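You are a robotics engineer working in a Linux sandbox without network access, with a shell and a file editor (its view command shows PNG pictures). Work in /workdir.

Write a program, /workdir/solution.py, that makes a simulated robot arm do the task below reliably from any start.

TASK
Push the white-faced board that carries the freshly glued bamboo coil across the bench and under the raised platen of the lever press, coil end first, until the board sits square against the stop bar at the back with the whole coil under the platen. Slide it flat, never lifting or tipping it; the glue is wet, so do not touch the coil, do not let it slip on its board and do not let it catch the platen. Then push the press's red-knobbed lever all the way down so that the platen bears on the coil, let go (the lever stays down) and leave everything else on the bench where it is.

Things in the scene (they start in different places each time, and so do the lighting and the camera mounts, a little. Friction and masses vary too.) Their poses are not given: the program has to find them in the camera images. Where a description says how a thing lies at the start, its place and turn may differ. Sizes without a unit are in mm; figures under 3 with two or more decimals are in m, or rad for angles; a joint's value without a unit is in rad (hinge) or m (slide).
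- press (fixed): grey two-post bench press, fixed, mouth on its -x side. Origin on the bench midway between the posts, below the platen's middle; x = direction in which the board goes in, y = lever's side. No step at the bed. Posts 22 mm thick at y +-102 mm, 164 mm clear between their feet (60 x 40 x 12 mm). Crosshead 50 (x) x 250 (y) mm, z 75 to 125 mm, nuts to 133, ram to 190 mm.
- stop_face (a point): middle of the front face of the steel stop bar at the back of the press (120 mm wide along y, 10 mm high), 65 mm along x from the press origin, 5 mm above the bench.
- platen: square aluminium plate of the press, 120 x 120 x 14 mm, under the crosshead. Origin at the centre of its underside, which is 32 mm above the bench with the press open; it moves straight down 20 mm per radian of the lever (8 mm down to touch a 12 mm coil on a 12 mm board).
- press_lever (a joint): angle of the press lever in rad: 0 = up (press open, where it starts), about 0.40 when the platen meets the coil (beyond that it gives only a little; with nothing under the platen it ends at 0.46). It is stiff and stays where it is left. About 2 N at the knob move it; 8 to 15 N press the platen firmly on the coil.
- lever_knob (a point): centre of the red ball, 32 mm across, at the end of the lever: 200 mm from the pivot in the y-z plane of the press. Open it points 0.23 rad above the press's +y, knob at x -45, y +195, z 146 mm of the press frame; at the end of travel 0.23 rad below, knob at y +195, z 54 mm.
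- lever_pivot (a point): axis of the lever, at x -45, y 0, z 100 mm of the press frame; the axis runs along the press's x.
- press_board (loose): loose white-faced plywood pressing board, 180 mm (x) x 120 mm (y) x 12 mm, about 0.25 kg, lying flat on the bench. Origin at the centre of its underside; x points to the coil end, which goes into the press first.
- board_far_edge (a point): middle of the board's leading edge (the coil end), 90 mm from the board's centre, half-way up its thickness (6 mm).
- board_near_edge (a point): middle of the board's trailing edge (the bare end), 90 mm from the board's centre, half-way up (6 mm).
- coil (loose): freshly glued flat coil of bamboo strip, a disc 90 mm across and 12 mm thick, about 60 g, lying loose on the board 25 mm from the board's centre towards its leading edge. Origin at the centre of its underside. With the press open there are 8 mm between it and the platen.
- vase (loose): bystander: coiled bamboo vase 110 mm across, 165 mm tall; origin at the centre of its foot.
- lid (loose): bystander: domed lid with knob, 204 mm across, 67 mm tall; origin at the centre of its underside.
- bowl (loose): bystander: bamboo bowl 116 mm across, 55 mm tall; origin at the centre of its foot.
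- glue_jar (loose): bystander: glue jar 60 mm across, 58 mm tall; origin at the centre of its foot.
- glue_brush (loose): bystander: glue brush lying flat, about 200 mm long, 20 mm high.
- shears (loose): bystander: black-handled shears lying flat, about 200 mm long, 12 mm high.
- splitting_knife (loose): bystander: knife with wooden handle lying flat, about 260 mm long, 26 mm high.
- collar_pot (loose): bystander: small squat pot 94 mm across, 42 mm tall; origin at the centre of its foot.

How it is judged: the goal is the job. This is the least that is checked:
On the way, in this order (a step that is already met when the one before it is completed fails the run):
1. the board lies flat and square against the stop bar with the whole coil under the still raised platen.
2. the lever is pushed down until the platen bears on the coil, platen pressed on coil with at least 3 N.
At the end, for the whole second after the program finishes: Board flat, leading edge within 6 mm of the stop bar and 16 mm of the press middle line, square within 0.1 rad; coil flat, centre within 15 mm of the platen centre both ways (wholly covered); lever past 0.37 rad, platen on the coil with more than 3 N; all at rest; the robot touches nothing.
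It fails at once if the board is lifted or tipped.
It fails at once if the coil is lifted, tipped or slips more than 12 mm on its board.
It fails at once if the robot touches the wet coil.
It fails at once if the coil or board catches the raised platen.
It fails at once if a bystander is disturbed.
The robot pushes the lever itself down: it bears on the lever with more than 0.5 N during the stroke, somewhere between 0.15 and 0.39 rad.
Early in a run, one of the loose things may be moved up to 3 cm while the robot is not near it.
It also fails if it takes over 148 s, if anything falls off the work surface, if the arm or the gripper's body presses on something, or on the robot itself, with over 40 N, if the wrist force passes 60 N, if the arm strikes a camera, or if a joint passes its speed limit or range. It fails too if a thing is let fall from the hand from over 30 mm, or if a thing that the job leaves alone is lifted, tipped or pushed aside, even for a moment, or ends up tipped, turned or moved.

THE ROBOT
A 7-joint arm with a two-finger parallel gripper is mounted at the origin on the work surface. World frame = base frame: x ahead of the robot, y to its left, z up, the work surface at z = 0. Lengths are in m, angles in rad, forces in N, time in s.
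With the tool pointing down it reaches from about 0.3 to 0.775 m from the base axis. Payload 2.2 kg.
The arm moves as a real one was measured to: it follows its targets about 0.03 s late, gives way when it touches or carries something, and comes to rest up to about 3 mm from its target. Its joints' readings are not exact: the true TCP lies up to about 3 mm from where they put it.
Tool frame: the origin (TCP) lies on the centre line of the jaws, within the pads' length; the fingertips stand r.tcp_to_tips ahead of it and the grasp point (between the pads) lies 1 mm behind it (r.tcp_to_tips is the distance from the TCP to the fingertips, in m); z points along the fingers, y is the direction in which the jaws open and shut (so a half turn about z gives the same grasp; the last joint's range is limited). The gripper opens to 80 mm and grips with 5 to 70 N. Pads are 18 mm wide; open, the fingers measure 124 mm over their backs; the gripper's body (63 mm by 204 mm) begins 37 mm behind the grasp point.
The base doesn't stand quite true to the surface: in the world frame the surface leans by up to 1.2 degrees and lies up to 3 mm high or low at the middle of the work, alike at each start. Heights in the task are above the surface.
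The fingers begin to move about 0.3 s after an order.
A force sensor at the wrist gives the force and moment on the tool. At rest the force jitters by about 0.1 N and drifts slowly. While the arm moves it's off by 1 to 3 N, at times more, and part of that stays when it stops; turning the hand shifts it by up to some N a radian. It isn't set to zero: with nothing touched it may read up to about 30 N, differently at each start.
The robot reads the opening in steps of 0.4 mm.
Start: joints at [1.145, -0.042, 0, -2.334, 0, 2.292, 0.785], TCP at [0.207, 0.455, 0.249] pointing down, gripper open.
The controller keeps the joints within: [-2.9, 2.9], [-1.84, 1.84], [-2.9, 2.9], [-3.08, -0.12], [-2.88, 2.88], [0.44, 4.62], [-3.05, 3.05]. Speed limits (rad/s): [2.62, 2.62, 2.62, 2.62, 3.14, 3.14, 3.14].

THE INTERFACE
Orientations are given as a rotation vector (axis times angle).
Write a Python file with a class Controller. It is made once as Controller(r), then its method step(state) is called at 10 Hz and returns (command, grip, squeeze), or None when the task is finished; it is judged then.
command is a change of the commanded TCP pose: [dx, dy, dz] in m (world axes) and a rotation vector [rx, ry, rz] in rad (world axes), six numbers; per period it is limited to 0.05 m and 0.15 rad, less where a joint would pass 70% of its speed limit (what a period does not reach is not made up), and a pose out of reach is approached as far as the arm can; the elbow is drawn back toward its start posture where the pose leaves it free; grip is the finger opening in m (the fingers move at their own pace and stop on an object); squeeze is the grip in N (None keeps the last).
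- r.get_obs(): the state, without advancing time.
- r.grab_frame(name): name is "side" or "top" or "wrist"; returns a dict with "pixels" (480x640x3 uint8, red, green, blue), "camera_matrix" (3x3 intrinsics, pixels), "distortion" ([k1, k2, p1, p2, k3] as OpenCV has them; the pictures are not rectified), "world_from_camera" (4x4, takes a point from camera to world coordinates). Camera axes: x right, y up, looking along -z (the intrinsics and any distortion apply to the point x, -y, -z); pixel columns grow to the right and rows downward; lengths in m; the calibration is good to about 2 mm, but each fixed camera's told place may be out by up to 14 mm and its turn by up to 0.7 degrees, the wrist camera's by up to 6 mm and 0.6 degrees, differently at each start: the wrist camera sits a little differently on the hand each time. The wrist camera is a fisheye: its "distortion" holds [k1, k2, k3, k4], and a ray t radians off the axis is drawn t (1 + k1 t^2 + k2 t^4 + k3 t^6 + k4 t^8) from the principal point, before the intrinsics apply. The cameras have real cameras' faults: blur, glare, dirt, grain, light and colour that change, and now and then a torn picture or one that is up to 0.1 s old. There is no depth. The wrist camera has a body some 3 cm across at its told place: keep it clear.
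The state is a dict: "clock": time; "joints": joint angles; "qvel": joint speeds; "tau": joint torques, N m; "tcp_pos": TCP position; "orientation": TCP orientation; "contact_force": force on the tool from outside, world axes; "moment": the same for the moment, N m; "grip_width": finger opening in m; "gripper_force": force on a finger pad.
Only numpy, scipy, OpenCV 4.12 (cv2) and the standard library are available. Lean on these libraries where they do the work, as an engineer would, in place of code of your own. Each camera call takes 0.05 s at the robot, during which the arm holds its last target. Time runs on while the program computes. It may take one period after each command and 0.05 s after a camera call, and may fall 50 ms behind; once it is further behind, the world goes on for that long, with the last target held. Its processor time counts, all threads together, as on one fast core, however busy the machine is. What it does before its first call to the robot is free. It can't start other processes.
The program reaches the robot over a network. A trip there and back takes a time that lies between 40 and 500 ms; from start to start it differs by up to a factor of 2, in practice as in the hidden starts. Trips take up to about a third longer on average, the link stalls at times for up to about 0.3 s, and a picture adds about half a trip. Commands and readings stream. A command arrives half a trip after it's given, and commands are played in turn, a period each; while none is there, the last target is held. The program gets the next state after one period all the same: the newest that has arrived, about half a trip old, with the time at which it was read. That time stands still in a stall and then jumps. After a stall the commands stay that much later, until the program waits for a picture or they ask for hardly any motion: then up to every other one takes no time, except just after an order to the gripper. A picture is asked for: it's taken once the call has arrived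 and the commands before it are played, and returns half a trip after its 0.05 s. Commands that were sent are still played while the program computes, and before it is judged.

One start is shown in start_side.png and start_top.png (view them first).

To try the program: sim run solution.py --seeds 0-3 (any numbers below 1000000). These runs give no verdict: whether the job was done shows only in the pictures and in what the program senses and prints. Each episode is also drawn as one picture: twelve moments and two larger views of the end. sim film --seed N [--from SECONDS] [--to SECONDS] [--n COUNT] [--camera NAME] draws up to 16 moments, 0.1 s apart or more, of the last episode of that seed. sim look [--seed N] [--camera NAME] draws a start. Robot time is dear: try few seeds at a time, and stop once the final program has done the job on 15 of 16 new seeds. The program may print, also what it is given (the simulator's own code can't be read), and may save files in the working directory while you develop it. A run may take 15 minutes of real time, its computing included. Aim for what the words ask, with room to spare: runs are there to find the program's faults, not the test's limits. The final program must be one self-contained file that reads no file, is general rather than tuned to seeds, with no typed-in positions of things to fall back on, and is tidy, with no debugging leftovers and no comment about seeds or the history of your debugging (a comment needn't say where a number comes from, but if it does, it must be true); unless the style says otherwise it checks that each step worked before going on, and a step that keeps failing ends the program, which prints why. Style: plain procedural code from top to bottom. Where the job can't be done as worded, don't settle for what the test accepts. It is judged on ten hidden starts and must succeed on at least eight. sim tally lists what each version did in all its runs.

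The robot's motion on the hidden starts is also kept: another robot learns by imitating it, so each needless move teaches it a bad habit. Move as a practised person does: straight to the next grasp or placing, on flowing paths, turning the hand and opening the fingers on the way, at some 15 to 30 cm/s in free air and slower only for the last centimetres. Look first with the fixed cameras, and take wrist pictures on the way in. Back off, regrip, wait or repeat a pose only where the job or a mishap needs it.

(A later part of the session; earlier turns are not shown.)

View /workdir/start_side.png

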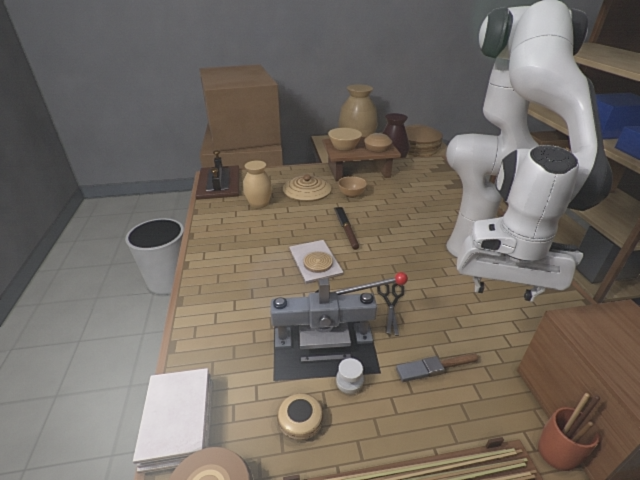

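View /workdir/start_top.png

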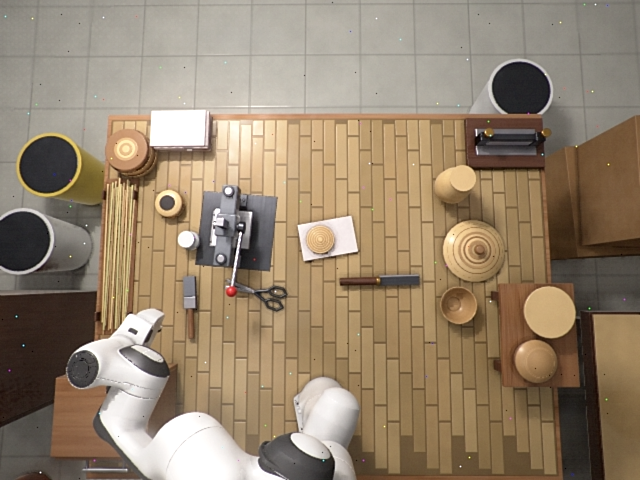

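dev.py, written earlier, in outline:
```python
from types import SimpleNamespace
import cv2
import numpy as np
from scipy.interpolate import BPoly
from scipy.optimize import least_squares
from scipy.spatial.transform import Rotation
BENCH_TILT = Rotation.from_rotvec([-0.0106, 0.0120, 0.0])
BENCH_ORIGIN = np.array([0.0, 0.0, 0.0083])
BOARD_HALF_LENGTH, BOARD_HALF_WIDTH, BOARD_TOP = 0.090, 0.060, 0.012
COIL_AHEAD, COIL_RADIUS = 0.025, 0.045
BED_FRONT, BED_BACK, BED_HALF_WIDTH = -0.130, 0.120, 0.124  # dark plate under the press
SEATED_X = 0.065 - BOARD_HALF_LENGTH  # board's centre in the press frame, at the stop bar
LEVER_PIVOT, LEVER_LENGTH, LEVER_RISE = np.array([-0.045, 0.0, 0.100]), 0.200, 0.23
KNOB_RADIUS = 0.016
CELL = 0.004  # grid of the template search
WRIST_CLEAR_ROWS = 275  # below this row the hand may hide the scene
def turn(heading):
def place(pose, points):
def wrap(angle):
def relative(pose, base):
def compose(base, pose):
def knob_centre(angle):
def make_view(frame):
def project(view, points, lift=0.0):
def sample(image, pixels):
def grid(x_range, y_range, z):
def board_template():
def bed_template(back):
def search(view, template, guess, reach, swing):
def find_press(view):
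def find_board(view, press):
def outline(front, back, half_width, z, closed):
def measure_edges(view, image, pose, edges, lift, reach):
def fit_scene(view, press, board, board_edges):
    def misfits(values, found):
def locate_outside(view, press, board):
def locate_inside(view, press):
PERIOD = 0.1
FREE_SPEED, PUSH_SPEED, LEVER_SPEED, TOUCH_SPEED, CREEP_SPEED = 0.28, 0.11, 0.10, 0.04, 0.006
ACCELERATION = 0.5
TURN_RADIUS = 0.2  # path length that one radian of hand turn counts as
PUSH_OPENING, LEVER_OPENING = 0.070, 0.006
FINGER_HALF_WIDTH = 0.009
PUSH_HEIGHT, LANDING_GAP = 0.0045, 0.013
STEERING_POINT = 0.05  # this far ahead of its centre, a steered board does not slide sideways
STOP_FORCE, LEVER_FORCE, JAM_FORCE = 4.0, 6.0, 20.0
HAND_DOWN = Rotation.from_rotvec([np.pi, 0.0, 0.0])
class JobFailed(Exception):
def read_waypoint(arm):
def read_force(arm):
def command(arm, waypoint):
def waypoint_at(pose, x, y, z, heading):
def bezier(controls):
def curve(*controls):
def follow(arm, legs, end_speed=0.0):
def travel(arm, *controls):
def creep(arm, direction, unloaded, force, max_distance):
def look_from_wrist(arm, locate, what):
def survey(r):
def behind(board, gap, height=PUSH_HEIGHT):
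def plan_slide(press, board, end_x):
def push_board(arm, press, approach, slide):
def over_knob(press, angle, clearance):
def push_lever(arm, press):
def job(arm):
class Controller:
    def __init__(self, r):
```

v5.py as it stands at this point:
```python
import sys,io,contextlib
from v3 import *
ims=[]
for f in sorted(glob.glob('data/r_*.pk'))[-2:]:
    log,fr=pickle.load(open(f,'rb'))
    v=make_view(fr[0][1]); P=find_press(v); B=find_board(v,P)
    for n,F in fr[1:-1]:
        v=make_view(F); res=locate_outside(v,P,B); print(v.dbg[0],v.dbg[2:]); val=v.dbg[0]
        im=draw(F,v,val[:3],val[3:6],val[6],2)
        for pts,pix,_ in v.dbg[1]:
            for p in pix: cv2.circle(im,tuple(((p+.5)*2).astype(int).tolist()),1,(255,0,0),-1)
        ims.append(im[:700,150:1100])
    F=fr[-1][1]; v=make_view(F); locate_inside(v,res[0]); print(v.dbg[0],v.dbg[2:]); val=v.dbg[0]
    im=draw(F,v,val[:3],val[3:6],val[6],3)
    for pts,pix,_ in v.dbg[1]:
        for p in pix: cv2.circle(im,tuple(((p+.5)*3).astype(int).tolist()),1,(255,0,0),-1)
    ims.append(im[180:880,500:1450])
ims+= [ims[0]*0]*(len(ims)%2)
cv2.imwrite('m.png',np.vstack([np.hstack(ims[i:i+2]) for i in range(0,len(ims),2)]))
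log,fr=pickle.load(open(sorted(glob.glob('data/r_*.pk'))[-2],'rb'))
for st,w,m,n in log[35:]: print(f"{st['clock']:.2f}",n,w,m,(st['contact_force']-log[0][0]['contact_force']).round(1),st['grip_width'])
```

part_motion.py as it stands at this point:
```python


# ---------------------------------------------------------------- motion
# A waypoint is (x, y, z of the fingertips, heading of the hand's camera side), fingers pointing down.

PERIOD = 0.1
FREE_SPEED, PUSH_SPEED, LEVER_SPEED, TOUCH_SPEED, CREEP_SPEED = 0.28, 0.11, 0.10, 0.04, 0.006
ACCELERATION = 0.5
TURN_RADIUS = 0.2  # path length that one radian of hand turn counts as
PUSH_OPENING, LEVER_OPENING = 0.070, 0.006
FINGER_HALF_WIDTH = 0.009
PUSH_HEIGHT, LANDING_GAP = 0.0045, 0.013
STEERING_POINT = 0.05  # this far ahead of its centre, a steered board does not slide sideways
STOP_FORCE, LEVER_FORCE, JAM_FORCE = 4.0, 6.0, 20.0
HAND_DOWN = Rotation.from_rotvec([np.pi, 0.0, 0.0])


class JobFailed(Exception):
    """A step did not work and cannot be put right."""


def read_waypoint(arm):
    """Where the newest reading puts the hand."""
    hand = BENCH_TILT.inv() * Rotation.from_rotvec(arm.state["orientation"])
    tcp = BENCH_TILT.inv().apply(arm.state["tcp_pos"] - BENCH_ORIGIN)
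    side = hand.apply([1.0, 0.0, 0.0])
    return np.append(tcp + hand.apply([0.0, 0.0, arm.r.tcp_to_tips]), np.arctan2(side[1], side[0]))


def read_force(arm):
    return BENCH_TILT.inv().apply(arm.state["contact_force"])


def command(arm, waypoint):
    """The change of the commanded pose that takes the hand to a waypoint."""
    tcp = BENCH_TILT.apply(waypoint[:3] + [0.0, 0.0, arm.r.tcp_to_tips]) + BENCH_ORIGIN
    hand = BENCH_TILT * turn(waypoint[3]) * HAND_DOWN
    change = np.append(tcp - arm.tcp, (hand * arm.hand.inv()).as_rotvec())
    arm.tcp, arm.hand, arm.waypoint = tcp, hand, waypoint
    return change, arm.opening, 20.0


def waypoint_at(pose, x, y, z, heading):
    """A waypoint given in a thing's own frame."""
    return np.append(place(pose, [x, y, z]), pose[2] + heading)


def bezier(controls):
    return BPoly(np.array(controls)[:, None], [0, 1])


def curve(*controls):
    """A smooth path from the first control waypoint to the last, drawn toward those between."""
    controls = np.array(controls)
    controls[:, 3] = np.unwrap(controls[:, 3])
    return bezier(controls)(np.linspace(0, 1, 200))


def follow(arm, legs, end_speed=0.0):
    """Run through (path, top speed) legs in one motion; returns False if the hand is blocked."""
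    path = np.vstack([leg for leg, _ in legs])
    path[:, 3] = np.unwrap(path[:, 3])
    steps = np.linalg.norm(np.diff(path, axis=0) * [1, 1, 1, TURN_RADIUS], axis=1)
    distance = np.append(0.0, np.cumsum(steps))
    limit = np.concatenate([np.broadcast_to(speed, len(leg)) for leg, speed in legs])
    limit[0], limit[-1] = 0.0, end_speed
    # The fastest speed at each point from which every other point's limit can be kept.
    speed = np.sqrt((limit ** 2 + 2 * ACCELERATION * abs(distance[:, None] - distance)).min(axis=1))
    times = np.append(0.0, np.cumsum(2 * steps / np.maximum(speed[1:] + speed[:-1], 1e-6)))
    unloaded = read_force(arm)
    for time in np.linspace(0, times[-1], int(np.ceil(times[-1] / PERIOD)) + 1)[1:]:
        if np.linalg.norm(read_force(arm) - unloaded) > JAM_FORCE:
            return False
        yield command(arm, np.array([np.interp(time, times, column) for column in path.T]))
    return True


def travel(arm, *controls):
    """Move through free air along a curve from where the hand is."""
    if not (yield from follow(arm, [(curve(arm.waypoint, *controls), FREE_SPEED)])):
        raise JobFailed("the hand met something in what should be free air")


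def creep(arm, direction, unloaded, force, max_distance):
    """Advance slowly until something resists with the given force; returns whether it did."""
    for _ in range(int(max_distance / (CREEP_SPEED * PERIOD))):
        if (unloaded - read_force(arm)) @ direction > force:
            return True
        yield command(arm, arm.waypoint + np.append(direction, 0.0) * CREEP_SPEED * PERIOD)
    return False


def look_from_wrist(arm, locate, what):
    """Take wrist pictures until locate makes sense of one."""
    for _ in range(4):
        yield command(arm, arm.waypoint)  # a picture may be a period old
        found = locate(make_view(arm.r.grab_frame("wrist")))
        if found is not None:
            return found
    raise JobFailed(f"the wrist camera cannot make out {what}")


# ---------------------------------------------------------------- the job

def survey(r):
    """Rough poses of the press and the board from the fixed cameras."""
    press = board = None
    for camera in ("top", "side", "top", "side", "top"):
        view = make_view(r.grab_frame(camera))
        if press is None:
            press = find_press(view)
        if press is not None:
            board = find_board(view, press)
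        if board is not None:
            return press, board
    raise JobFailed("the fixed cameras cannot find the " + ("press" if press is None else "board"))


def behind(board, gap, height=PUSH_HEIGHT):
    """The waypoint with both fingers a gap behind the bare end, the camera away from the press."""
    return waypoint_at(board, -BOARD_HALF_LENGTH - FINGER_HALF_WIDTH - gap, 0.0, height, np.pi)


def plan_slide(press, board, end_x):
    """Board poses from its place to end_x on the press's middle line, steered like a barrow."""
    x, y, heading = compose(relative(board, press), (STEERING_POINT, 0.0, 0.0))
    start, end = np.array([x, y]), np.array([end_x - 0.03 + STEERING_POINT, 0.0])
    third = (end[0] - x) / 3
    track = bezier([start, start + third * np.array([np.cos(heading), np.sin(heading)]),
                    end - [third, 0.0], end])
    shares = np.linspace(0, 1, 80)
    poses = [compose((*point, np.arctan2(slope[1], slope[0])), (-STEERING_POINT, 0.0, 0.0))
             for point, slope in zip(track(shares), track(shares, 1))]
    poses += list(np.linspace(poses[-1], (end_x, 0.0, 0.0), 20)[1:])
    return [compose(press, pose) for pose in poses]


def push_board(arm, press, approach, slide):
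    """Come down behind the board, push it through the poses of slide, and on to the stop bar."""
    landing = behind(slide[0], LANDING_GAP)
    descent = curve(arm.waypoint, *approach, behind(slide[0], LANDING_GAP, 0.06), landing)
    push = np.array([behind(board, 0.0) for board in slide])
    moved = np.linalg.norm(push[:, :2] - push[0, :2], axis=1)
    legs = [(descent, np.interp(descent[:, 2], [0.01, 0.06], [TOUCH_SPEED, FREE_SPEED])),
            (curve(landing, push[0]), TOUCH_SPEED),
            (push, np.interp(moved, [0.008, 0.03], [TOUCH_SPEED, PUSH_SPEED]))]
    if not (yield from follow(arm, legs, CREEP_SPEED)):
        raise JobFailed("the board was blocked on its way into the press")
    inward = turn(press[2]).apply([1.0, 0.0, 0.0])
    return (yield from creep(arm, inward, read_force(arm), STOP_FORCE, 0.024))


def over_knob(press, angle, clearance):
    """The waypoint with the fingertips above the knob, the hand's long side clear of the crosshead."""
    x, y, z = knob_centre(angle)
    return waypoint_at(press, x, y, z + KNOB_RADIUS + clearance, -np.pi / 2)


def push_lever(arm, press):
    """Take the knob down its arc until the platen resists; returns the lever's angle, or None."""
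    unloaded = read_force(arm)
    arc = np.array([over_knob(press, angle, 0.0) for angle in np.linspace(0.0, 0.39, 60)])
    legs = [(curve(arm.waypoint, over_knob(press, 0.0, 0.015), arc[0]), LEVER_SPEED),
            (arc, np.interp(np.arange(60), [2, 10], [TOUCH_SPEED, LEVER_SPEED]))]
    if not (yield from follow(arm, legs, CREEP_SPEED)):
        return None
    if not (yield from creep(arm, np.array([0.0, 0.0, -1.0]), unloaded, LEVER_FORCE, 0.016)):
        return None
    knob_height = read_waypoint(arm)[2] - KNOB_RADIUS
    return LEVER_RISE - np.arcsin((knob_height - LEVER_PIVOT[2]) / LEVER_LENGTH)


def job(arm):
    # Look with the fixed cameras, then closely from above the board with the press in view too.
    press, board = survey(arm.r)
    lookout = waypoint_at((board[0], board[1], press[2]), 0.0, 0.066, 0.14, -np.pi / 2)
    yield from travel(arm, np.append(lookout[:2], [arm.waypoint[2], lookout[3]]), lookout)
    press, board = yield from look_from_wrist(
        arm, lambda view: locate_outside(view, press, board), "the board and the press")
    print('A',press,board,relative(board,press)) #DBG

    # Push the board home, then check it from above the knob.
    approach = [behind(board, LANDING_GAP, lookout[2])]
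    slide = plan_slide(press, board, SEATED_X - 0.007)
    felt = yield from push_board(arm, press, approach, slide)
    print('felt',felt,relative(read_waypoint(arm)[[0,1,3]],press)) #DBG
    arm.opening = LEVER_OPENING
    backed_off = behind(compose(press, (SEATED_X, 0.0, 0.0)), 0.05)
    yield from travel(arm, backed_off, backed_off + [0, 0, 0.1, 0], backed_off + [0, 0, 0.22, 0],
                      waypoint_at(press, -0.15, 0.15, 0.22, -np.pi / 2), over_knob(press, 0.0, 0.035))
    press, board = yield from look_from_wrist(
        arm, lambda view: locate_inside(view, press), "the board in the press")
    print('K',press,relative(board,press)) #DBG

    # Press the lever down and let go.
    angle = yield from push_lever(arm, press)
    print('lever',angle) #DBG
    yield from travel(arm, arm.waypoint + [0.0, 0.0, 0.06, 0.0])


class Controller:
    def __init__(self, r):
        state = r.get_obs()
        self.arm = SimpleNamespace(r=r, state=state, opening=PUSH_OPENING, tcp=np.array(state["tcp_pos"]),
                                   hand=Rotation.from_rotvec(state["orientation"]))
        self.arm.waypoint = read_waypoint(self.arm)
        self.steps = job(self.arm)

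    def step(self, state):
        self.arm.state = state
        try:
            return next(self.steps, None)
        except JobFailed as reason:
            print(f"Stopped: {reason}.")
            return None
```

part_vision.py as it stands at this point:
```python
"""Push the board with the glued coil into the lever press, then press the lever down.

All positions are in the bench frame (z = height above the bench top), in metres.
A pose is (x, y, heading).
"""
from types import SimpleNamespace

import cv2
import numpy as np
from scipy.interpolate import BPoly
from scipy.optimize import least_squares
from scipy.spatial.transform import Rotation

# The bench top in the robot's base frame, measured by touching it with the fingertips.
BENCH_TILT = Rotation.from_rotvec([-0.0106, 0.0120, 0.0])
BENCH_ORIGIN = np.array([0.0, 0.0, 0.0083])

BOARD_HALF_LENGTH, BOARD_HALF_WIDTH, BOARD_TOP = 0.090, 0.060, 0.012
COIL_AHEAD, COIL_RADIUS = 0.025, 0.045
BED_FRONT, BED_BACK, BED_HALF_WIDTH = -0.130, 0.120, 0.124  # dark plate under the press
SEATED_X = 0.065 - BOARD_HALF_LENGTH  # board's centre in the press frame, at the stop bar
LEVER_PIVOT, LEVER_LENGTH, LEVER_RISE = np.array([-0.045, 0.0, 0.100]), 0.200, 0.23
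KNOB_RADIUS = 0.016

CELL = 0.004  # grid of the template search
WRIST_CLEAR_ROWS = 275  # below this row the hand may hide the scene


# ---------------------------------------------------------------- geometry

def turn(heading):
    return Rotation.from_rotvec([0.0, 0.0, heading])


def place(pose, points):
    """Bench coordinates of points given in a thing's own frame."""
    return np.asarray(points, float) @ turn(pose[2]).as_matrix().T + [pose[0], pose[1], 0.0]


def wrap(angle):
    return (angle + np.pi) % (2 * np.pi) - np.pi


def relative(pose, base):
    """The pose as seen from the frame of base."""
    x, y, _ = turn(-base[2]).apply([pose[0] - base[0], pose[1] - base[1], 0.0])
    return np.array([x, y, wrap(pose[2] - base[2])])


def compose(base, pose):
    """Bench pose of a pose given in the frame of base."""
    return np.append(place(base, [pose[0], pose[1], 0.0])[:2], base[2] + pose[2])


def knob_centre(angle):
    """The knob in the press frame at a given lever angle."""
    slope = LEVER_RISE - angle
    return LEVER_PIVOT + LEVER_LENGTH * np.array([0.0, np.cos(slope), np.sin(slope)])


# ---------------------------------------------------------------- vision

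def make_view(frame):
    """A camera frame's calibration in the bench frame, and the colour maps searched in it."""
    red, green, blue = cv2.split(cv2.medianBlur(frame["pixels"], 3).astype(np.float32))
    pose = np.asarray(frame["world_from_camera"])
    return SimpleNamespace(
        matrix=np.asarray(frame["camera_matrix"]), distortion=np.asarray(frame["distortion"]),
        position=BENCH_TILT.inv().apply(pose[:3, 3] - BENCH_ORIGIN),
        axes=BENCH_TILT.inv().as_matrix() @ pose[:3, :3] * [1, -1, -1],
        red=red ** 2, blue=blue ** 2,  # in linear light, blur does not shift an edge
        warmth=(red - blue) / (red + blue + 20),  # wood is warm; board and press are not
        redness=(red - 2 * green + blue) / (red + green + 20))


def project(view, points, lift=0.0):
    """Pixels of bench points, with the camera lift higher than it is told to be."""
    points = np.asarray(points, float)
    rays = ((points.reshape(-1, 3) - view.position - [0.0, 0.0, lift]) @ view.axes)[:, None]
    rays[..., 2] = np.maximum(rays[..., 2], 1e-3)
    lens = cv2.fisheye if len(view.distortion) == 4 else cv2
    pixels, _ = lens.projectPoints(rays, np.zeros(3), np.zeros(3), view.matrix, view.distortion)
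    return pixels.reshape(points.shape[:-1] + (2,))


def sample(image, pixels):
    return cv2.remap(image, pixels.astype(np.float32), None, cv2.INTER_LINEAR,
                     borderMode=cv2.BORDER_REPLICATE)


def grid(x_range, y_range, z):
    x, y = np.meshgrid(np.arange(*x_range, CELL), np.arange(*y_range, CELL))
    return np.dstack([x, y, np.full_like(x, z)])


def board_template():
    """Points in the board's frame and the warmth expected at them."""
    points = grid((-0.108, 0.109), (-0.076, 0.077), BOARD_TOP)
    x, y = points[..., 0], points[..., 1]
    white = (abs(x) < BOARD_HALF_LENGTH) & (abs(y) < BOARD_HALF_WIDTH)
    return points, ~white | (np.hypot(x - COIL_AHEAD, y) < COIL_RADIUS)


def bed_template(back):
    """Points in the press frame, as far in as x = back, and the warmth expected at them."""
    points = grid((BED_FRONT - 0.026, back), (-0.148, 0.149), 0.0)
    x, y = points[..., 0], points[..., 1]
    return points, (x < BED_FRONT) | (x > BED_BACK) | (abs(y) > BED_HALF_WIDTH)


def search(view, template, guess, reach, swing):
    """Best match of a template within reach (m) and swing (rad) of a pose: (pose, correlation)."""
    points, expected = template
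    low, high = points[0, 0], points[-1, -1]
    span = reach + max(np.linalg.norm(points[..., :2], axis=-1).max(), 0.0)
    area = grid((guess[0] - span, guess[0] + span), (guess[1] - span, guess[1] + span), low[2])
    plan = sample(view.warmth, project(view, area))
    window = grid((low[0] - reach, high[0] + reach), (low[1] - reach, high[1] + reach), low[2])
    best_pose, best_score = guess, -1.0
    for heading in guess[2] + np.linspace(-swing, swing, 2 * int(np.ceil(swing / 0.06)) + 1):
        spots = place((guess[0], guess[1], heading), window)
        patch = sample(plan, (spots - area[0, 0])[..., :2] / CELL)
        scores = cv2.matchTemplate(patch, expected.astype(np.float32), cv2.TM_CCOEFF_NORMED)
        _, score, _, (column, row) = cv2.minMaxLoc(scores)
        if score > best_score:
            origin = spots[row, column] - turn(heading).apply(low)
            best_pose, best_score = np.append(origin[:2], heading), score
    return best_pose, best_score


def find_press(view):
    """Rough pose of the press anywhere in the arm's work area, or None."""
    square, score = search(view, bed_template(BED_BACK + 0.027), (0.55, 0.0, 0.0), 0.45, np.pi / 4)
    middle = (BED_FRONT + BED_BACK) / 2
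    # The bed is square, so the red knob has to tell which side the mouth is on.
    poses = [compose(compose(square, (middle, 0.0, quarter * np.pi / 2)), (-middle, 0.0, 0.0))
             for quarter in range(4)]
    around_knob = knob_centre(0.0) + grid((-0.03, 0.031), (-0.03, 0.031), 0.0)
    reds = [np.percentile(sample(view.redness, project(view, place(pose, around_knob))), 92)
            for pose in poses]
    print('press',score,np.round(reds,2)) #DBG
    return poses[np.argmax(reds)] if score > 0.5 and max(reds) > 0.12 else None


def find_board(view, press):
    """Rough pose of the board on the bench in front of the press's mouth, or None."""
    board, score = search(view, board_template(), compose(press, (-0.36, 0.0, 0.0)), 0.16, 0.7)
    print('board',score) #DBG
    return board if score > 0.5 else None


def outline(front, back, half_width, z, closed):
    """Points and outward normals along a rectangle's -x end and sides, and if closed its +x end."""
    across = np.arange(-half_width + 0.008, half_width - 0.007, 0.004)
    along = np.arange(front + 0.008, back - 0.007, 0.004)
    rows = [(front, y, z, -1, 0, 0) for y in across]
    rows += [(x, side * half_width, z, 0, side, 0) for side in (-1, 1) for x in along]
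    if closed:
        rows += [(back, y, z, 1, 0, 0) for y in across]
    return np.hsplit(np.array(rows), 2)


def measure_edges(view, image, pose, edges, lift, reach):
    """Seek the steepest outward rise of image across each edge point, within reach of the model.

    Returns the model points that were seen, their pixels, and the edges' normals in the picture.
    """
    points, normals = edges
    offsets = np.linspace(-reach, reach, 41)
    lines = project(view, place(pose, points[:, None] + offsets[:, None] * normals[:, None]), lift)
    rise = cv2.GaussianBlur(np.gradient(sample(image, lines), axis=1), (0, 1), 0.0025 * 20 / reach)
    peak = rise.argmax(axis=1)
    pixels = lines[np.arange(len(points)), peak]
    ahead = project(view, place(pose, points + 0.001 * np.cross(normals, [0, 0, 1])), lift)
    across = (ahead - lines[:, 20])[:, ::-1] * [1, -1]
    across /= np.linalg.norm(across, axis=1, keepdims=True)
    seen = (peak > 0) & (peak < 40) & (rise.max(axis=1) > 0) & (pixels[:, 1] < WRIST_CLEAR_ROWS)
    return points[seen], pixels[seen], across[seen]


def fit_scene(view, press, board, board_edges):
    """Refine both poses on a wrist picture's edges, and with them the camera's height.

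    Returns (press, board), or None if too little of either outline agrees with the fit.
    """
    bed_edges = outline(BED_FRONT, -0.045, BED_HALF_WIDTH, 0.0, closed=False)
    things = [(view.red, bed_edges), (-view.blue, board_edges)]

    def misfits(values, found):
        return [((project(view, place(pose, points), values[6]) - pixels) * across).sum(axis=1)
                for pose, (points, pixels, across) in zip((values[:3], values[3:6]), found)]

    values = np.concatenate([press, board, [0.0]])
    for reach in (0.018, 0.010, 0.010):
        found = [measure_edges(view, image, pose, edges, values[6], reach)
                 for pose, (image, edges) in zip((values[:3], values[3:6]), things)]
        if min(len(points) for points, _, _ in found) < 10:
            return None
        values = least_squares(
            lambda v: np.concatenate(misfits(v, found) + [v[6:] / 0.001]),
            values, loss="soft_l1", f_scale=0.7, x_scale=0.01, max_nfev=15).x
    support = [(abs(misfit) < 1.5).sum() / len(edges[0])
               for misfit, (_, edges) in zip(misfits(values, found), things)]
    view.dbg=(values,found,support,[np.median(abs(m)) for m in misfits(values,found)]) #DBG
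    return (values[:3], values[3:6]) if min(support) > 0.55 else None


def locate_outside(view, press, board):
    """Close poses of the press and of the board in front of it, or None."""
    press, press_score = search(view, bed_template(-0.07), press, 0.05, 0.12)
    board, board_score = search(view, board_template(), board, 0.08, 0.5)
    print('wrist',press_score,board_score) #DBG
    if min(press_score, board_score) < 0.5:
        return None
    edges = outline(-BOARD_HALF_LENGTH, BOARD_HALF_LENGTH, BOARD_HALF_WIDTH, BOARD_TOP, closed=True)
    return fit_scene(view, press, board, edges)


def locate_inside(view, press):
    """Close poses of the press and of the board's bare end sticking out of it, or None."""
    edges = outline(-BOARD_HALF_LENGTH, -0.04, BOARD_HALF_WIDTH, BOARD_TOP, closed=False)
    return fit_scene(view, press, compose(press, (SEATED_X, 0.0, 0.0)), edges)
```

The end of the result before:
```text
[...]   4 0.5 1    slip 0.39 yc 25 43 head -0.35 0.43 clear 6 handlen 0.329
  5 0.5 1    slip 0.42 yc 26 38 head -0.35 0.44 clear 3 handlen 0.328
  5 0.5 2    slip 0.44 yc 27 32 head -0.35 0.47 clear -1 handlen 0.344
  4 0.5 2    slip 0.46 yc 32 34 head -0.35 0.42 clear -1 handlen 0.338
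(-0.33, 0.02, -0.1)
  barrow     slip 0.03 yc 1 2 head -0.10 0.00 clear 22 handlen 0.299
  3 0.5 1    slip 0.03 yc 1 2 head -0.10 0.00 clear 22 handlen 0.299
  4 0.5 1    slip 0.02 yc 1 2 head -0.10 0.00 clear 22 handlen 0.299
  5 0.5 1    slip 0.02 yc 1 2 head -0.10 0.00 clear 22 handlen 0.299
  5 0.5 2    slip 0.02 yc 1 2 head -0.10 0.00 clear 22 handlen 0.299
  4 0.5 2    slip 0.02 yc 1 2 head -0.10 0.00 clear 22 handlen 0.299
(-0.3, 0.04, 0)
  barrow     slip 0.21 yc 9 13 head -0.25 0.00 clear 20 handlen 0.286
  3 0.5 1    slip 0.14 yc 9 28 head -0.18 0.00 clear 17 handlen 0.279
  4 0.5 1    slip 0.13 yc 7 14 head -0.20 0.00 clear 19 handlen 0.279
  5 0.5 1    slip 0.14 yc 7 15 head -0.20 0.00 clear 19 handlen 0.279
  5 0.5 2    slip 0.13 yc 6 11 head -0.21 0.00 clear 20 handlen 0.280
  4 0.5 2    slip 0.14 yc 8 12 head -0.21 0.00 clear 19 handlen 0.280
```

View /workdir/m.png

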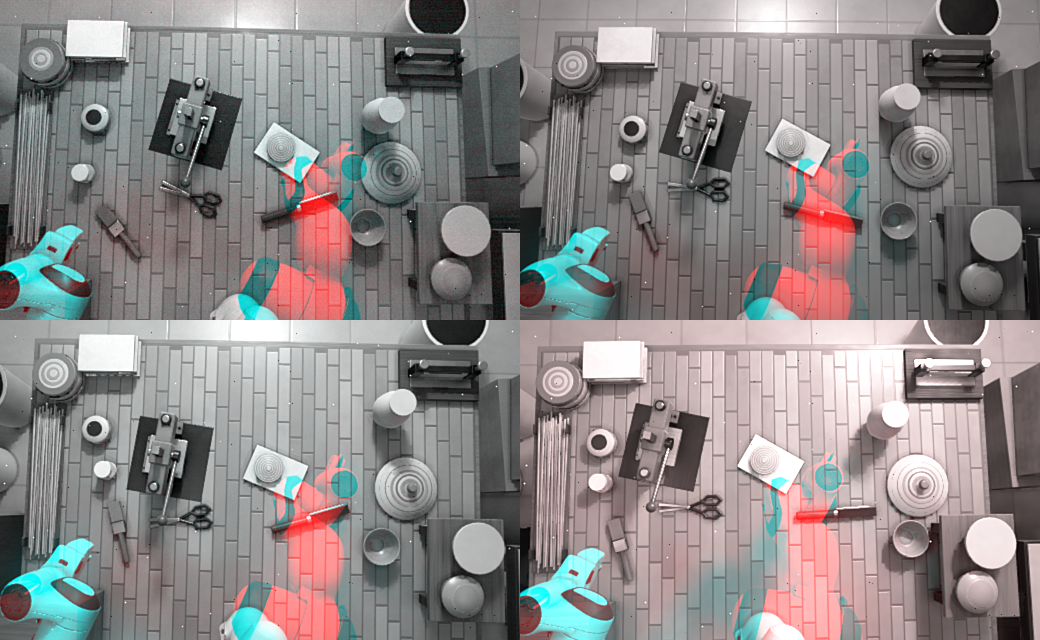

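```bash
cd /workdir; python3 - <<'E'
s=open('part_motion.py').read()
s=s.replace("0.28, 0.11, 0.10, 0.04, 0.006","0.28, 0.12, 0.12, 0.04, 0.007")
s=s.replace("STEERING_POINT = 0.05 ","STEERING_POINT = 0.04 ")
s=s.replace("STOP_FORCE, LEVER_FORCE, JAM_FORCE = 4.0, 6.0, 20.0","STOP_FORCE, LEVER_FORCE, JAM_FORCE = 4.5, 7.0, 20.0")
a=s.index("def plan_slide"); b=s.index("class Controller")
s=s[:a]+'''def plan_slide(board):
    """Board poses in the press frame, from its place to just short of the stop, steered like a barrow."""
    x, y, heading = compose(board, (STEERING_POINT, 0.0, 0.0))
    start, end = np.array([x, y]), np.array([SEATED_X - 0.018 + STEERING_POINT, 0.0])
    third = (end[0] - x) / 3
    track = bezier([start, start + third * np.array([np.cos(heading), np.sin(heading)]),
                    end - [third, 0.0], end])
    shares = np.linspace(0, 1, 120)
    poses = [compose((*point, np.arctan2(slope[1], slope[0])), (-STEERING_POINT, 0.0, 0.0))
             for point, slope in zip(track(shares), track(shares, 1))]
    return np.vstack([poses, np.linspace(poses[-1], (SEATED_X - 0.005, 0.0, 0.0), 10)[1:]])


def push_board(arm, press, approach, slide):
    """Come down behind the board, push it through the poses of slide and on until the stop is felt."""
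    boards = [compose(press, pose) for pose in slide]
    landing = behind(boards[0], LANDING_GAP)
    descent = curve(arm.waypoint, *approach, behind(boards[0], LANDING_GAP, 0.06), landing)
    push = np.array([behind(board, 0.0) for board in boards])
    from_ends = np.minimum(slide[:, 0] - slide[0, 0], slide[-1, 0] - slide[:, 0])
    legs = [(descent, np.interp(descent[:, 2], [0.01, 0.06], [TOUCH_SPEED, FREE_SPEED])),
            (curve(landing, push[0]), TOUCH_SPEED),
            (push, np.interp(from_ends, [0.008, 0.025], [TOUCH_SPEED, PUSH_SPEED]))]
    if not (yield from follow(arm, legs, CREEP_SPEED)):
        yield from travel(arm, waypoint_at(arm.waypoint[[0, 1, 3]], 0.06, 0.0, arm.waypoint[2] + 0.01, 0.0))
        raise JobFailed("the board was blocked on its way into the press")
    inward = turn(press[2]).apply([1.0, 0.0, 0.0])
    return (yield from creep(arm, inward, read_force(arm), STOP_FORCE, 0.022))


def over_knob(press, angle, clearance):
    """The waypoint with the fingertips above the knob, the hand's long side clear of the crosshead."""
    x, y, z = knob_centre(angle)
    return waypoint_at(press, x, y, z + KNOB_RADIUS + clearance, -np.pi / 2)


def way_to_knob(press):
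    """Control waypoints from the seated board to the knob: back, up, and only then round."""
    seated = compose(press, (SEATED_X, 0.0, 0.0))
    return [behind(seated, 0.05, height) for height in (PUSH_HEIGHT, 0.10, 0.22)] + [
        waypoint_at(press, -0.15, 0.15, 0.22, -np.pi / 2)]


def push_lever(arm, press):
    """Take the knob down its arc until the platen resists; returns the lever's angle, or None."""
    unloaded = read_force(arm)
    angles = np.linspace(0.0, 0.40, 80)
    arc = np.array([over_knob(press, angle, 0.0) for angle in angles])
    legs = [(curve(arm.waypoint, over_knob(press, 0.0, 0.015), arc[0]), LEVER_SPEED),
            (arc, np.interp(angles, [0.02, 0.08, 0.32, 0.38], [TOUCH_SPEED, LEVER_SPEED, LEVER_SPEED, TOUCH_SPEED]))]
    if not (yield from follow(arm, legs, CREEP_SPEED)):
        return None
    if not (yield from creep(arm, np.array([0.0, 0.0, -1.0]), unloaded, LEVER_FORCE, 0.020)):
        return None
    knob_height = read_waypoint(arm)[2] - KNOB_RADIUS
    return LEVER_RISE - np.arcsin((knob_height - LEVER_PIVOT[2]) / LEVER_LENGTH)


def job(arm):
    # Look with the fixed cameras, then closely from above the board with the press in view too.
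    press, board = survey(arm.r)
    x, y, _ = relative(board, press)
    print('T',press,relative(board,press)) #DBG
    lookout = waypoint_at(press, x + 0.04, 0.095 + y / 2, 0.15, -np.pi / 2)
    yield from travel(arm, np.append(lookout[:2], [arm.waypoint[2], lookout[3]]), lookout)
    press, board = yield from look_from_wrist(
        arm, lambda view: locate_outside(view, press, board), "the board and the press")
    print('A',press,relative(board,press)) #DBG

    # Push the board home and check it from above the knob; push again if it stopped short.
    approach, slide = [behind(board, LANDING_GAP, lookout[2])], plan_slide(relative(board, press))
    for _ in range(3):
        arm.opening = PUSH_OPENING
        felt_stop = yield from push_board(arm, press, approach, slide)
        print('felt',felt_stop,relative(read_waypoint(arm)[[0,1,3]],press)) #DBG
        arm.opening = LEVER_OPENING
        yield from travel(arm, *way_to_knob(press), over_knob(press, 0.0, 0.035))
        press, board = yield from look_from_wrist(
            arm, lambda view: locate_inside(view, press), "the board in the press")
        x, y, skew = relative(board, press)
        print('K',press,relative(board,press)) #DBG
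        coil_y = y + COIL_AHEAD * np.sin(skew)
        if abs(coil_y) > 0.015:
            raise JobFailed(f"the coil is {abs(coil_y) * 1000:.0f} mm to one side, not wholly under the platen")
        if SEATED_X - x < (0.004 if felt_stop else 0.002) and abs(skew) < 0.06:
            break
        approach, slide = way_to_knob(press)[:0:-1], np.linspace((x, y, 0.0), (x + 0.002, y, 0.0), 10)
    else:
        raise JobFailed("the board will not sit square against the stop bar")

    # Press the lever down and let go.
    angle = yield from push_lever(arm, press)
    print('lever',angle) #DBG
    yield from travel(arm, arm.waypoint + [0.0, 0.0, 0.06, 0.0])
    if angle is None or not 0.38 < angle < 0.445:
        raise JobFailed("the lever did not come to bear at the height of the coil")
    print(f"Done: board seated {abs(coil_y) * 1000:.0f} mm off the middle line, lever at {angle:.2f} rad.")


'''+s[b:]
open('part_motion.py','w').write(s)
s=open('part_vision.py').read()
s=s.replace("(abs(misfit) < 1.5)","(abs(misfit) < 2.0)").replace("min(support) > 0.55","min(support) > 0.5")
s=s.replace("#DBG\n    return (values","#DBG\n    print('   fit',np.round(support,2),round(values[6],4)) #DBG\n    return (values")
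s=s.replace("span = reach + max(np.linalg.norm(points[..., :2], axis=-1).max(), 0.0)","span = reach + np.linalg.norm(points[..., :2], axis=-1).max()")
open('part_vision.py','w').write(s)
E
cat part_vision.py part_motion.py part_debug.py > dev.py
cat > v6.py <<'E'
from dev import *
import glob
fr=pickle.load(open(sorted(glob.glob('data/s_*'))[0],'rb'))['top']
import io,contextlib
for f in sorted(glob.glob('looks/*')):
    fr['pixels']=cv2.imread(f)[...,::-1].copy(); o=io.StringIO()
    with contextlib.redirect_stdout(o): v=make_view(fr); P=find_press(v); B=find_board(v,P)
    print(f,' '.join(w[:5] for w in o.getvalue().split()),None if B is None else relative(B,P))
for f in sorted(glob.glob('data/s_*')):
    D=pickle.load(open(f,'rb')); P=find_press(make_view(D['top'])); v=make_view(D['side']); print(P,find_press(v),find_board(v,P))
E
python3 v6.py; sim run dev.py --seeds 115-116; sim run dev.py --seeds 109
```

```text
looks/100.png press 0.891 [ 0.02 0.5 -0.01 0. ] board 0.909 [-0.2964  0.0107  0.2917]
looks/101.png press 0.900 [ 0.05 0.46 -0.02 -0.01 board 0.874 [-0.3479  0.0348 -0.1167]
looks/102.png press 0.922 [-0. 0.42 -0.01 -0.01 board 0.925 [-0.3116 -0.0052  0.0583]
looks/103.png press 0.833 [ 0.03 0.43 -0. -0.01 board 0.871 [-0.3037 -0.0337  0.1167]
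looks/104.png press 0.900 [ 0.05 0.49 -0. 0.01] board 0.892 [-0.3426  0.023  -0.0583]
looks/105.png press 0.899 [-0.0 0.37 -0.09 -0.03 board 0.872 [-0.3424 -0.027   0.0583]
looks/106.png press 0.873 [ 0.04 0.48 -0.02 -0.03 board 0.917 [-0.2918 -0.0244 -0.2333]
looks/107.png press 0.852 [ 0.06 0.46 -0.02 0.01] board 0.931 [-0.3299 -0.0358  0.35  ]
looks/108.png press 0.896 [-0.0 0.45 -0.02 -0.02 board 0.880 [-0.3496 -0.0345  0.2917]
looks/109.png press 0.914 [ 0.03 0.46 -0.01 -0.01 board 0.889 [-0.3264 -0.0261  0.0583]
looks/110.png press 0.905 [-0.0 0.45 -0.01 0. ] board 0.900 [-0.351   0.0178  0.175 ]
looks/111.png press 0.918 [-0. 0.49 -0.02 -0.02 board 0.932 [-0.3097 -0.0327  0.35  ]
looks/112.png press 0.920 [-0. 0.48 -0.01 -0. ] board 0.899 [-0.3646 -0.0032 -0.175 ]
looks/113.png press 0.887 [ 0.07 0.51 -0.01 -0.01 board 0.935 [-0.3304  0.0382 -0.2333]
looks/114.png press 0.908 [-0.0 0.49 -0.02 -0.02 board 0.844 [-0.332  0.008  0.   ]
looks/115.png press 0.901 [ 0.01 0.33 0. -0. ] board 0.862 [-0.3738 -0.0312 -0.0583]
looks/116.png press 0.879 [-0.0 0.33 -0.02 0.04] board 0.781 [-0.3365  0.0094  0.0583]
looks/117.png press 0.885 [-0.0 0.48 -0.04 0. ] board 0.901 [-0.3331 -0.0112 -0.1167]
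looks/118.png press 0.916 [ 0.05 0.37 -0.03 0.04] board 0.881 [-0.3267 -0.0276  0.2917]
looks/119.png press 0.863 [ 0.06 0.44 -0.03 0.02] board 0.883 [-0.3091 -0.0356 -0.35  ]
looks/120.png press 0.908 [-0.0 0.44 -0.03 -0.03 board 0.917 [-0.3241 -0.0021 -0.0583]
looks/121.png press 0.898 [ 0.03 0.49 -0.02 -0.01 board 0.903 [-0.3254  0.0201 -0.1167]
looks/122.png press 0.914 [ 0.02 0.45 -0.02 -0.02 board 0.935 [-0.3029  0.0047 -0.35  ]
looks/123.png press 0.904 [ 0.06 0.53 -0.04 -0.04 board 0.899 [-0.3519  0.0229 -0.175 ]
looks/124.png press 0.911 [-0.0 0.44 -0.01 -0.01 board 0.859 [-0.324  0.036  0.   ]
looks/125.png press 0.910 [ 0.01 0.33 -0.01 -0.01 board 0.894 [-0.3635  0.0115  0.2917]
looks/126.png press 0.854 [-0.0 0.42 -0.03 -0.03 board 0.908 [-0.3531 -0.023   0.2917]
looks/127.png press 0.918 [ 0.06 0.44 -0. -0.01 board 0.899 [-0.3442  0.0028  0.175 ]
looks/128.png press 0.883 [-0.0 0.48 -0.02 -0.03 board 0.910 [-0.357   0.0048  0.2333]
looks/129.png press 0.922 [-0.0 0.42 -0.02 -0.01 board 0.893 [-0.3086  0.0262 -0.1167]
looks/130.png press 0.917 [-0.0 0.46 -0.02 -0.02 board 0.930 [-0.304  0.     0.   ]
looks/131.png press 0.887 [-0.0 0.44 -0.05 -0.01 board 0.909 [-0.3583  0.0402  0.0583]
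looks/132.png press 0.915 [-0.0 0.43 -0.02 -0.02 board 0.898 [-0.3064  0.0161  0.2917]
looks/133.png press 0.901 [ 0.06 0.46 -0.02 -0.02 board 0.925 [-0.3185 -0.0189  0.2333]
looks/134.png press 0.888 [ 0.09 0.46 -0.01 -0.01 board 0.898 [-0.3469  0.0257  0.1167]
looks/135.png press 0.914 [-0.0 0.47 -0.02 0. ] board 0.896 [-0.349  -0.0167 -0.0583]
looks/136.png press 0.895 [-0.0 0.5 -0. 0.02] board 0.878 [-0.3105  0.0006 -0.2333]
looks/137.png press 0.912 [ 0.06 0.44 -0.02 -0.01 board 0.919 [-0.3327 -0.0072 -0.1167]
looks/138.png press 0.918 [ 0.05 0.47 -0.02 -0.02 board 0.909 [-0.3039  0.0113 -0.2333]
looks/139.png press 0.922 [ 0. 0.46 -0.01 -0.01 board 0.923 [-0.2958 -0.0276 -0.175 ]
looks/140.png press 0.897 [-0.0 0.48 -0.03 -0.03 board 0.893 [-0.3271  0.0023 -0.175 ]
looks/141.png press 0.914 [-0.0 0.45 -0.01 0.07] board 0.855 [-0.3352  0.0052 -0.1167]
looks/142.png press 0.894 [ 0.05 0.47 -0.03 -0.03 board 0.848 [-0.3187  0.0354 -0.2333]
looks/143.png press 0.884 [ 0.01 0.5 -0.01 0.01] board 0.864 [-0.3224  0.0198 -0.2333]
looks/144.png press 0.885 [ 0.02 0.23 -0. -0. ] board 0.906 [-0.3478 -0.0341  0.2333]
looks/145.png press 0.923 [ 0.01 0.43 0. -0. ] board 0.887 [-0.3081  0.0051  0.175 ]
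looks/146.png press 0.905 [ 0.01 0.47 0. -0.01 board 0.902 [-0.3095 -0.0182  0.1167]
looks/147.png press 0.918 [ 0.06 0.49 -0.02 -0.02 board 0.919 [-0.3514  0.0025 -0.175 ]
press 0.90901780128479 [-0.02  0.42 -0.02 -0.03]
press 0.7192550301551819 [ 0.12  0.39 -0.02 -0.01]
board 0.8151953816413879
[0.6313 0.1629 1.2903] [0.6296 0.1717 1.2903] [ 0.5362 -0.1242  0.9986]
press 0.9160864353179932 [-0.01  0.48 -0.02 -0.02]
press 0.6356244683265686 [ 0.05  0.39 -0.02 -0.03]
board 0.8451352119445801
[0.5477 0.2672 1.4025] [0.5495 0.2728 1.4586] [ 0.5016 -0.0851  1.1692]
press 0.8963106274604797 [-0.04  0.44 -0.03  0.02]
press 0.7147077322006226 [ 0.03  0.41  0.   -0.01]
board 0.7731752395629883
[0.5733 0.3262 1.5147] [0.5802 0.3058 1.5147] [ 0.5695 -0.0311  1.4564]
press 0.8645344972610474 [ 0.05  0.24 -0.02 -0.02]
press 0.733294665813446 [ 0.06  0.41 -0.01 -0.03]
board 0.8454529047012329
[0.5732 0.2504 1.2903] [0.5578 0.2548 1.2903] [ 0.4529 -0.025   1.4653]
press 0.915639340877533 [-0.02  0.44 -0.03  0.02]
press 0.7358261942863464 [ 0.09  0.39  0.   -0.02]
board 0.7550995945930481
[0.6042 0.323  1.3464] [0.6042 0.323  1.3464] [ 0.5425 -0.0199  1.0547]
press 0.9110944867134094 [-0.02  0.49 -0.02 -0.02]
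press 0.7537046074867249 [ 0.11  0.39  0.02 -0.  ]
board 0.8646652102470398
[0.6149 0.2217 1.2903] [0.6154 0.2091 1.2903] [ 0.5493 -0.0883  1.057 ]
press 0.8924657106399536 [0.07 0.46 0.01 0.01]
press 0.7607518434524536 [ 0.1   0.41  0.   -0.02]
board 0.8082161545753479
[0.6331 0.2445 1.4025] [0.6302 0.2391 1.3464] [ 0.5707 -0.0332  1.2275]
press 0.9180030226707458 [-0.03  0.47 -0.02 -0.01]
press 0.7652469277381897 [ 0.02  0.34 -0.   -0.08]
board 0.8741241693496704
[0.6362 0.2296 1.3464] [0.6332 0.2344 1.3464] [ 0.5359 -0.0896  1.5797]
seed 115: ran (21.01 s, 0.17 s of it while the program computed)
  peaks (forces smoothed over 0.04 s; joint_speed as a share of its limit): {'wrist_N': 16.49, 'joint_speed': 0.32}
  printed:
    press 0.9133066534996033 [ 0.01  0.35 -0.    0.  ]
    board 0.9294921159744263
    T [0.5579 0.2396 1.4586] [-0.3621 -0.0359 -0.0583]
    wrist 0.933863639831543 0.9135541319847107
       fit [0.96 1.  ] 0.0063
    A [0.5674 0.2401 1.4938] [-0.3624 -0.0298 -0.0676]
    felt True [-0.125   0.0002  3.14  ]
       fit [0.99 1.  ] 0.0015
    K [0.568  0.238  1.4754] [-0.0248  0.0022  0.0057]
    lever 0.40949180597188867
    Done: board seated 2 mm off the middle line, lever at 0.41 rad.
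    r_1799214494.742
seed 116: ran (20.92 s, 0.17 s of it while the program computed)
  peaks (forces smoothed over 0.04 s; joint_speed as a share of its limit): {'wrist_N': 15.29, 'joint_speed': 0.37}
  printed:
    press 0.9198098182678223 [-0.01  0.33 -0.02  0.04]
    board 0.8254781365394592
    T [0.6558 0.2254 1.5147] [-0.3283  0.0059  0.0583]
    wrist 0.9531898498535156 0.8845402598381042
       fit [0.99 1.  ] 0.0027
    A [0.6678 0.2137 1.5375] [-0.3252  0.0078  0.0094]
    felt True [-0.1254  0.0002  3.1404]
       fit [0.99 1.  ] -0.0012
    K [0.6673 0.2118 1.5163] [-0.0238  0.0003  0.0154]
    lever 0.4110166864632223
    Done: board seated 1 mm off the middle line, lever at 0.41 rad.
    r_1799214495.548
seed 115 drawn, picture: /workdir/pics/film_16_115.png
seed 116 drawn, picture: /workdir/pics/film_16_116.png
2 run
seed 109: ran (20.3 s, 0.14 s of it while the program computed)
  peaks (forces smoothed over 0.04 s; joint_speed as a share of its limit): {'wrist_N': 13.39, 'joint_speed': 0.31}
  printed:
    press 0.9156392216682434 [ 0.01  0.44 -0.   -0.01]
    board 0.8976249098777771
    T [0.5357 0.2566 1.3464] [-0.3182 -0.0296  0.0583]
    wrist 0.9348408579826355 0.8972380757331848
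       fit [0.96 1.  ] 0.0005
    A [0.536  0.2711 1.3977] [-0.3192 -0.0189 -0.0241]
    felt True [-0.1169 -0.      3.1403]
       fit [0.85 0.91] -0.0004
    K [0.5383 0.2679 1.3497] [-0.0247  0.0018  0.0276]
    lever 0.40932028269601695
    Done: board seated 2 mm off the middle line, lever at 0.41 rad.
    r_1799214513.868
seed 109 drawn, picture: /workdir/pics/film_17_109.png
1 run
```

```bash
cd /workdir; sed -i '/^log,fr=pickle.load(open(sorted/,$d' v5.py; python3 v5.py
```

View /workdir/m.png

```bash
cd /workdir; sim film --seed 115 --from 4 --to 10 --n 12 --camera side; sim film --seed 109 --from 0 --to 10 --n 12 --camera top
```

```text
press 0.9198098182678223 [-0.01  0.33 -0.02  0.04]
board 0.8254781365394592
wrist 0.9531898498535156 0.8845402598381042
   fit [0.99 1.  ] 0.0027
[ 0.6678  0.2137  1.5375  0.6492 -0.111   1.5469  0.0027] ([np.float64(0.9894736842105263), np.float64(1.0)], [np.float64(0.2604644049461869), np.float64(0.24936058538379166)])
   fit [0.99 1.  ] -0.0012
[ 0.6673  0.2118  1.5163  0.6657  0.1881  1.5317 -0.0012] ([np.float64(0.9894736842105263), np.float64(1.0)], [np.float64(0.3048100229884701), np.float64(0.2392811544615096)])
press 0.9156392216682434 [ 0.01  0.44 -0.   -0.01]
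board 0.8976249098777771
wrist 0.9348408579826355 0.8972380757331848
   fit [0.96 1.  ] 0.0005
[ 0.536   0.2711  1.3977  0.4997 -0.0466  1.3736  0.0005] ([np.float64(0.9578947368421052), np.float64(1.0)], [np.float64(0.4451627849692019), np.float64(0.02507050277181455)])
   fit [0.85 0.91] -0.0004
[ 0.5383  0.2679  1.3497  0.5311  0.2442  1.3773 -0.0004] ([np.float64(0.8526315789473684), np.float64(0.9111111111111111)], [np.float64(0.31666699043757346), np.float64(0.30097623347874747)])
```

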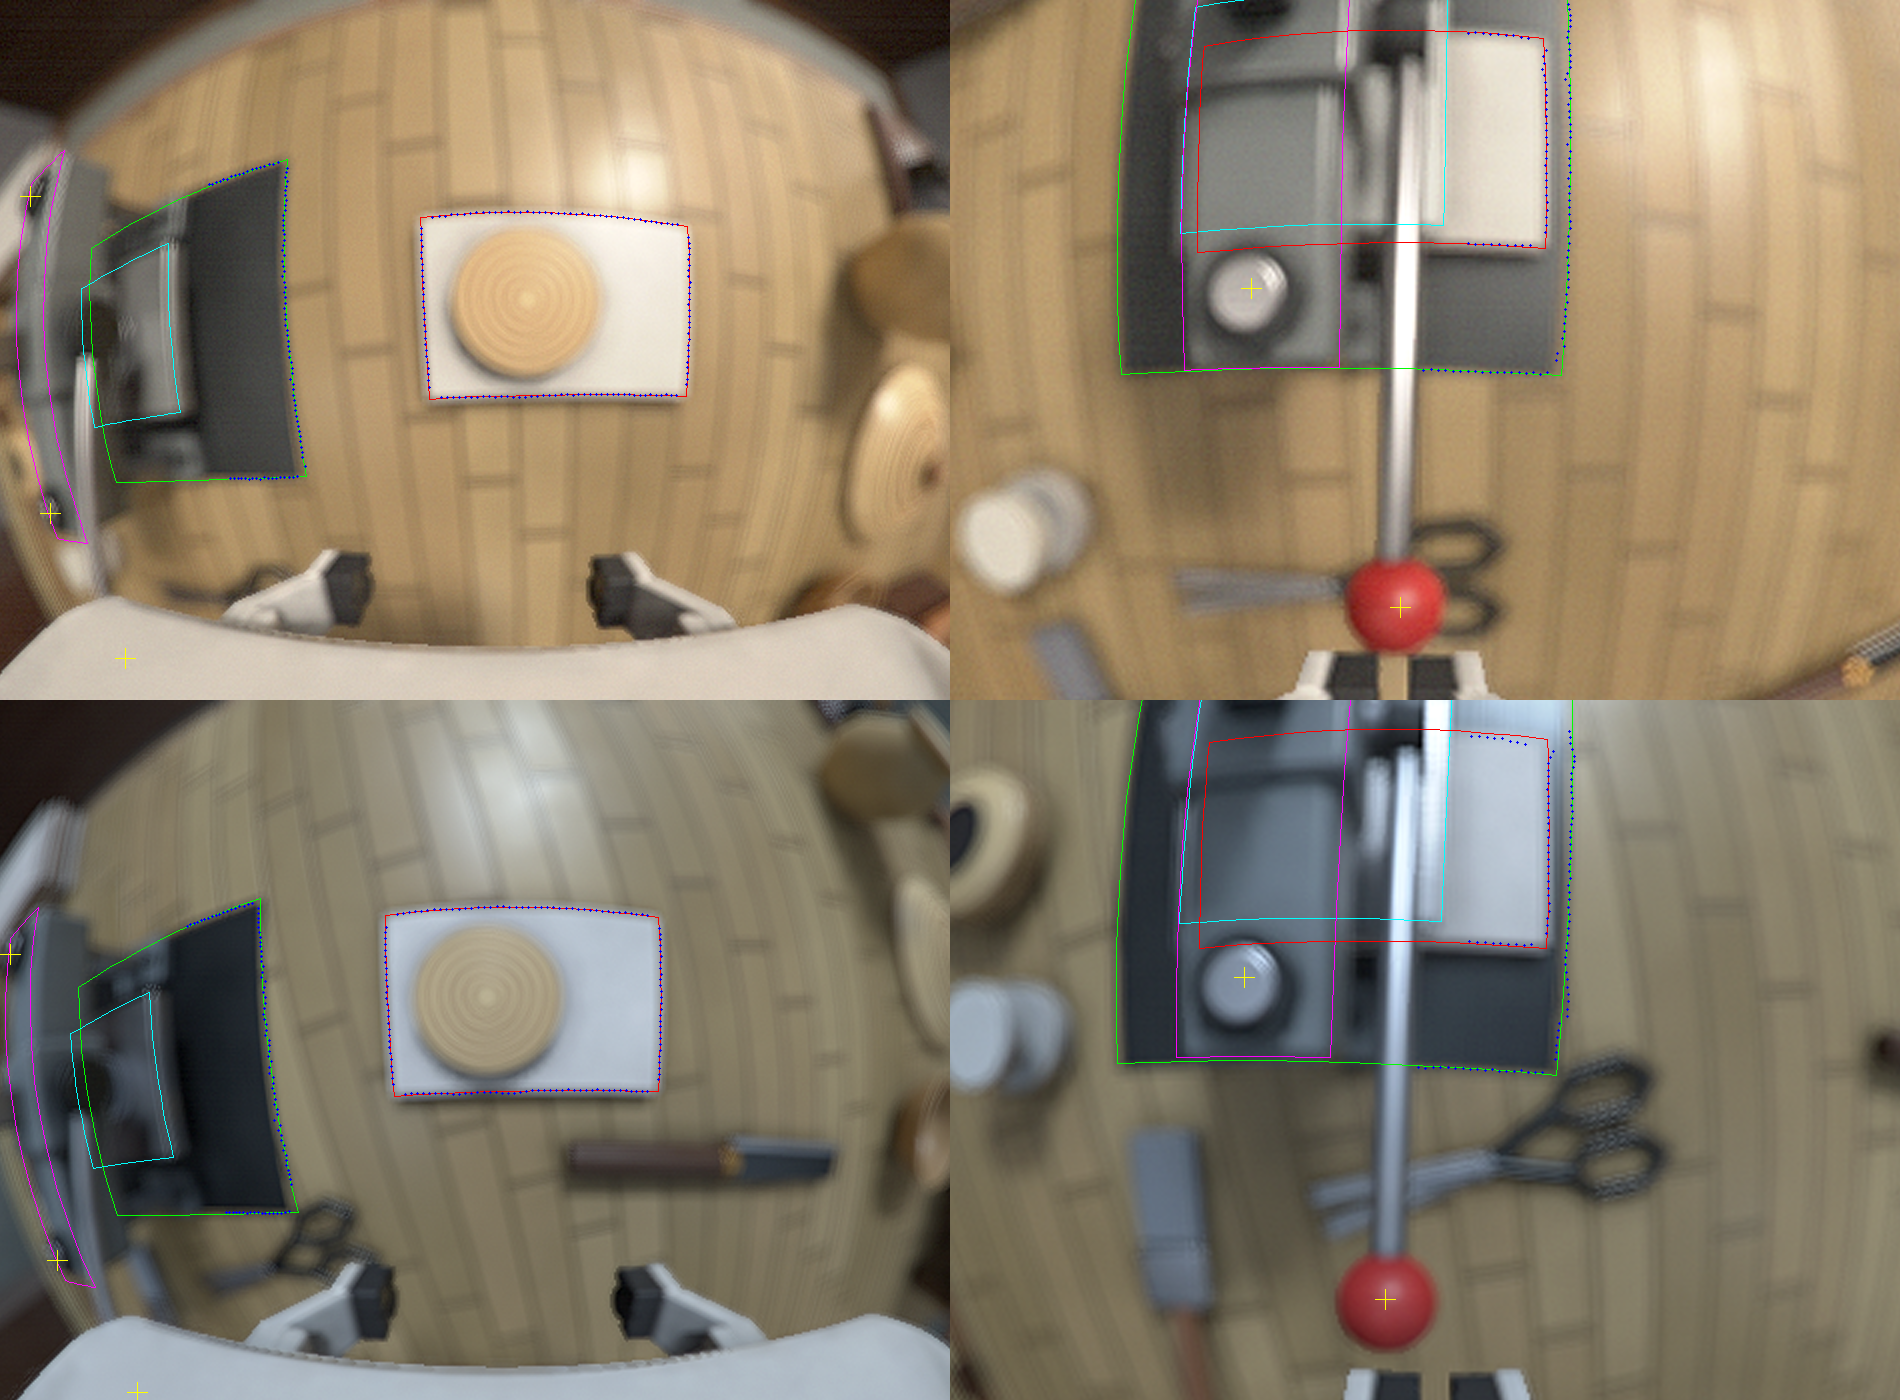

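```text
picture: /workdir/pics/part_0_115.png
picture: /workdir/pics/part_1_109.png
```

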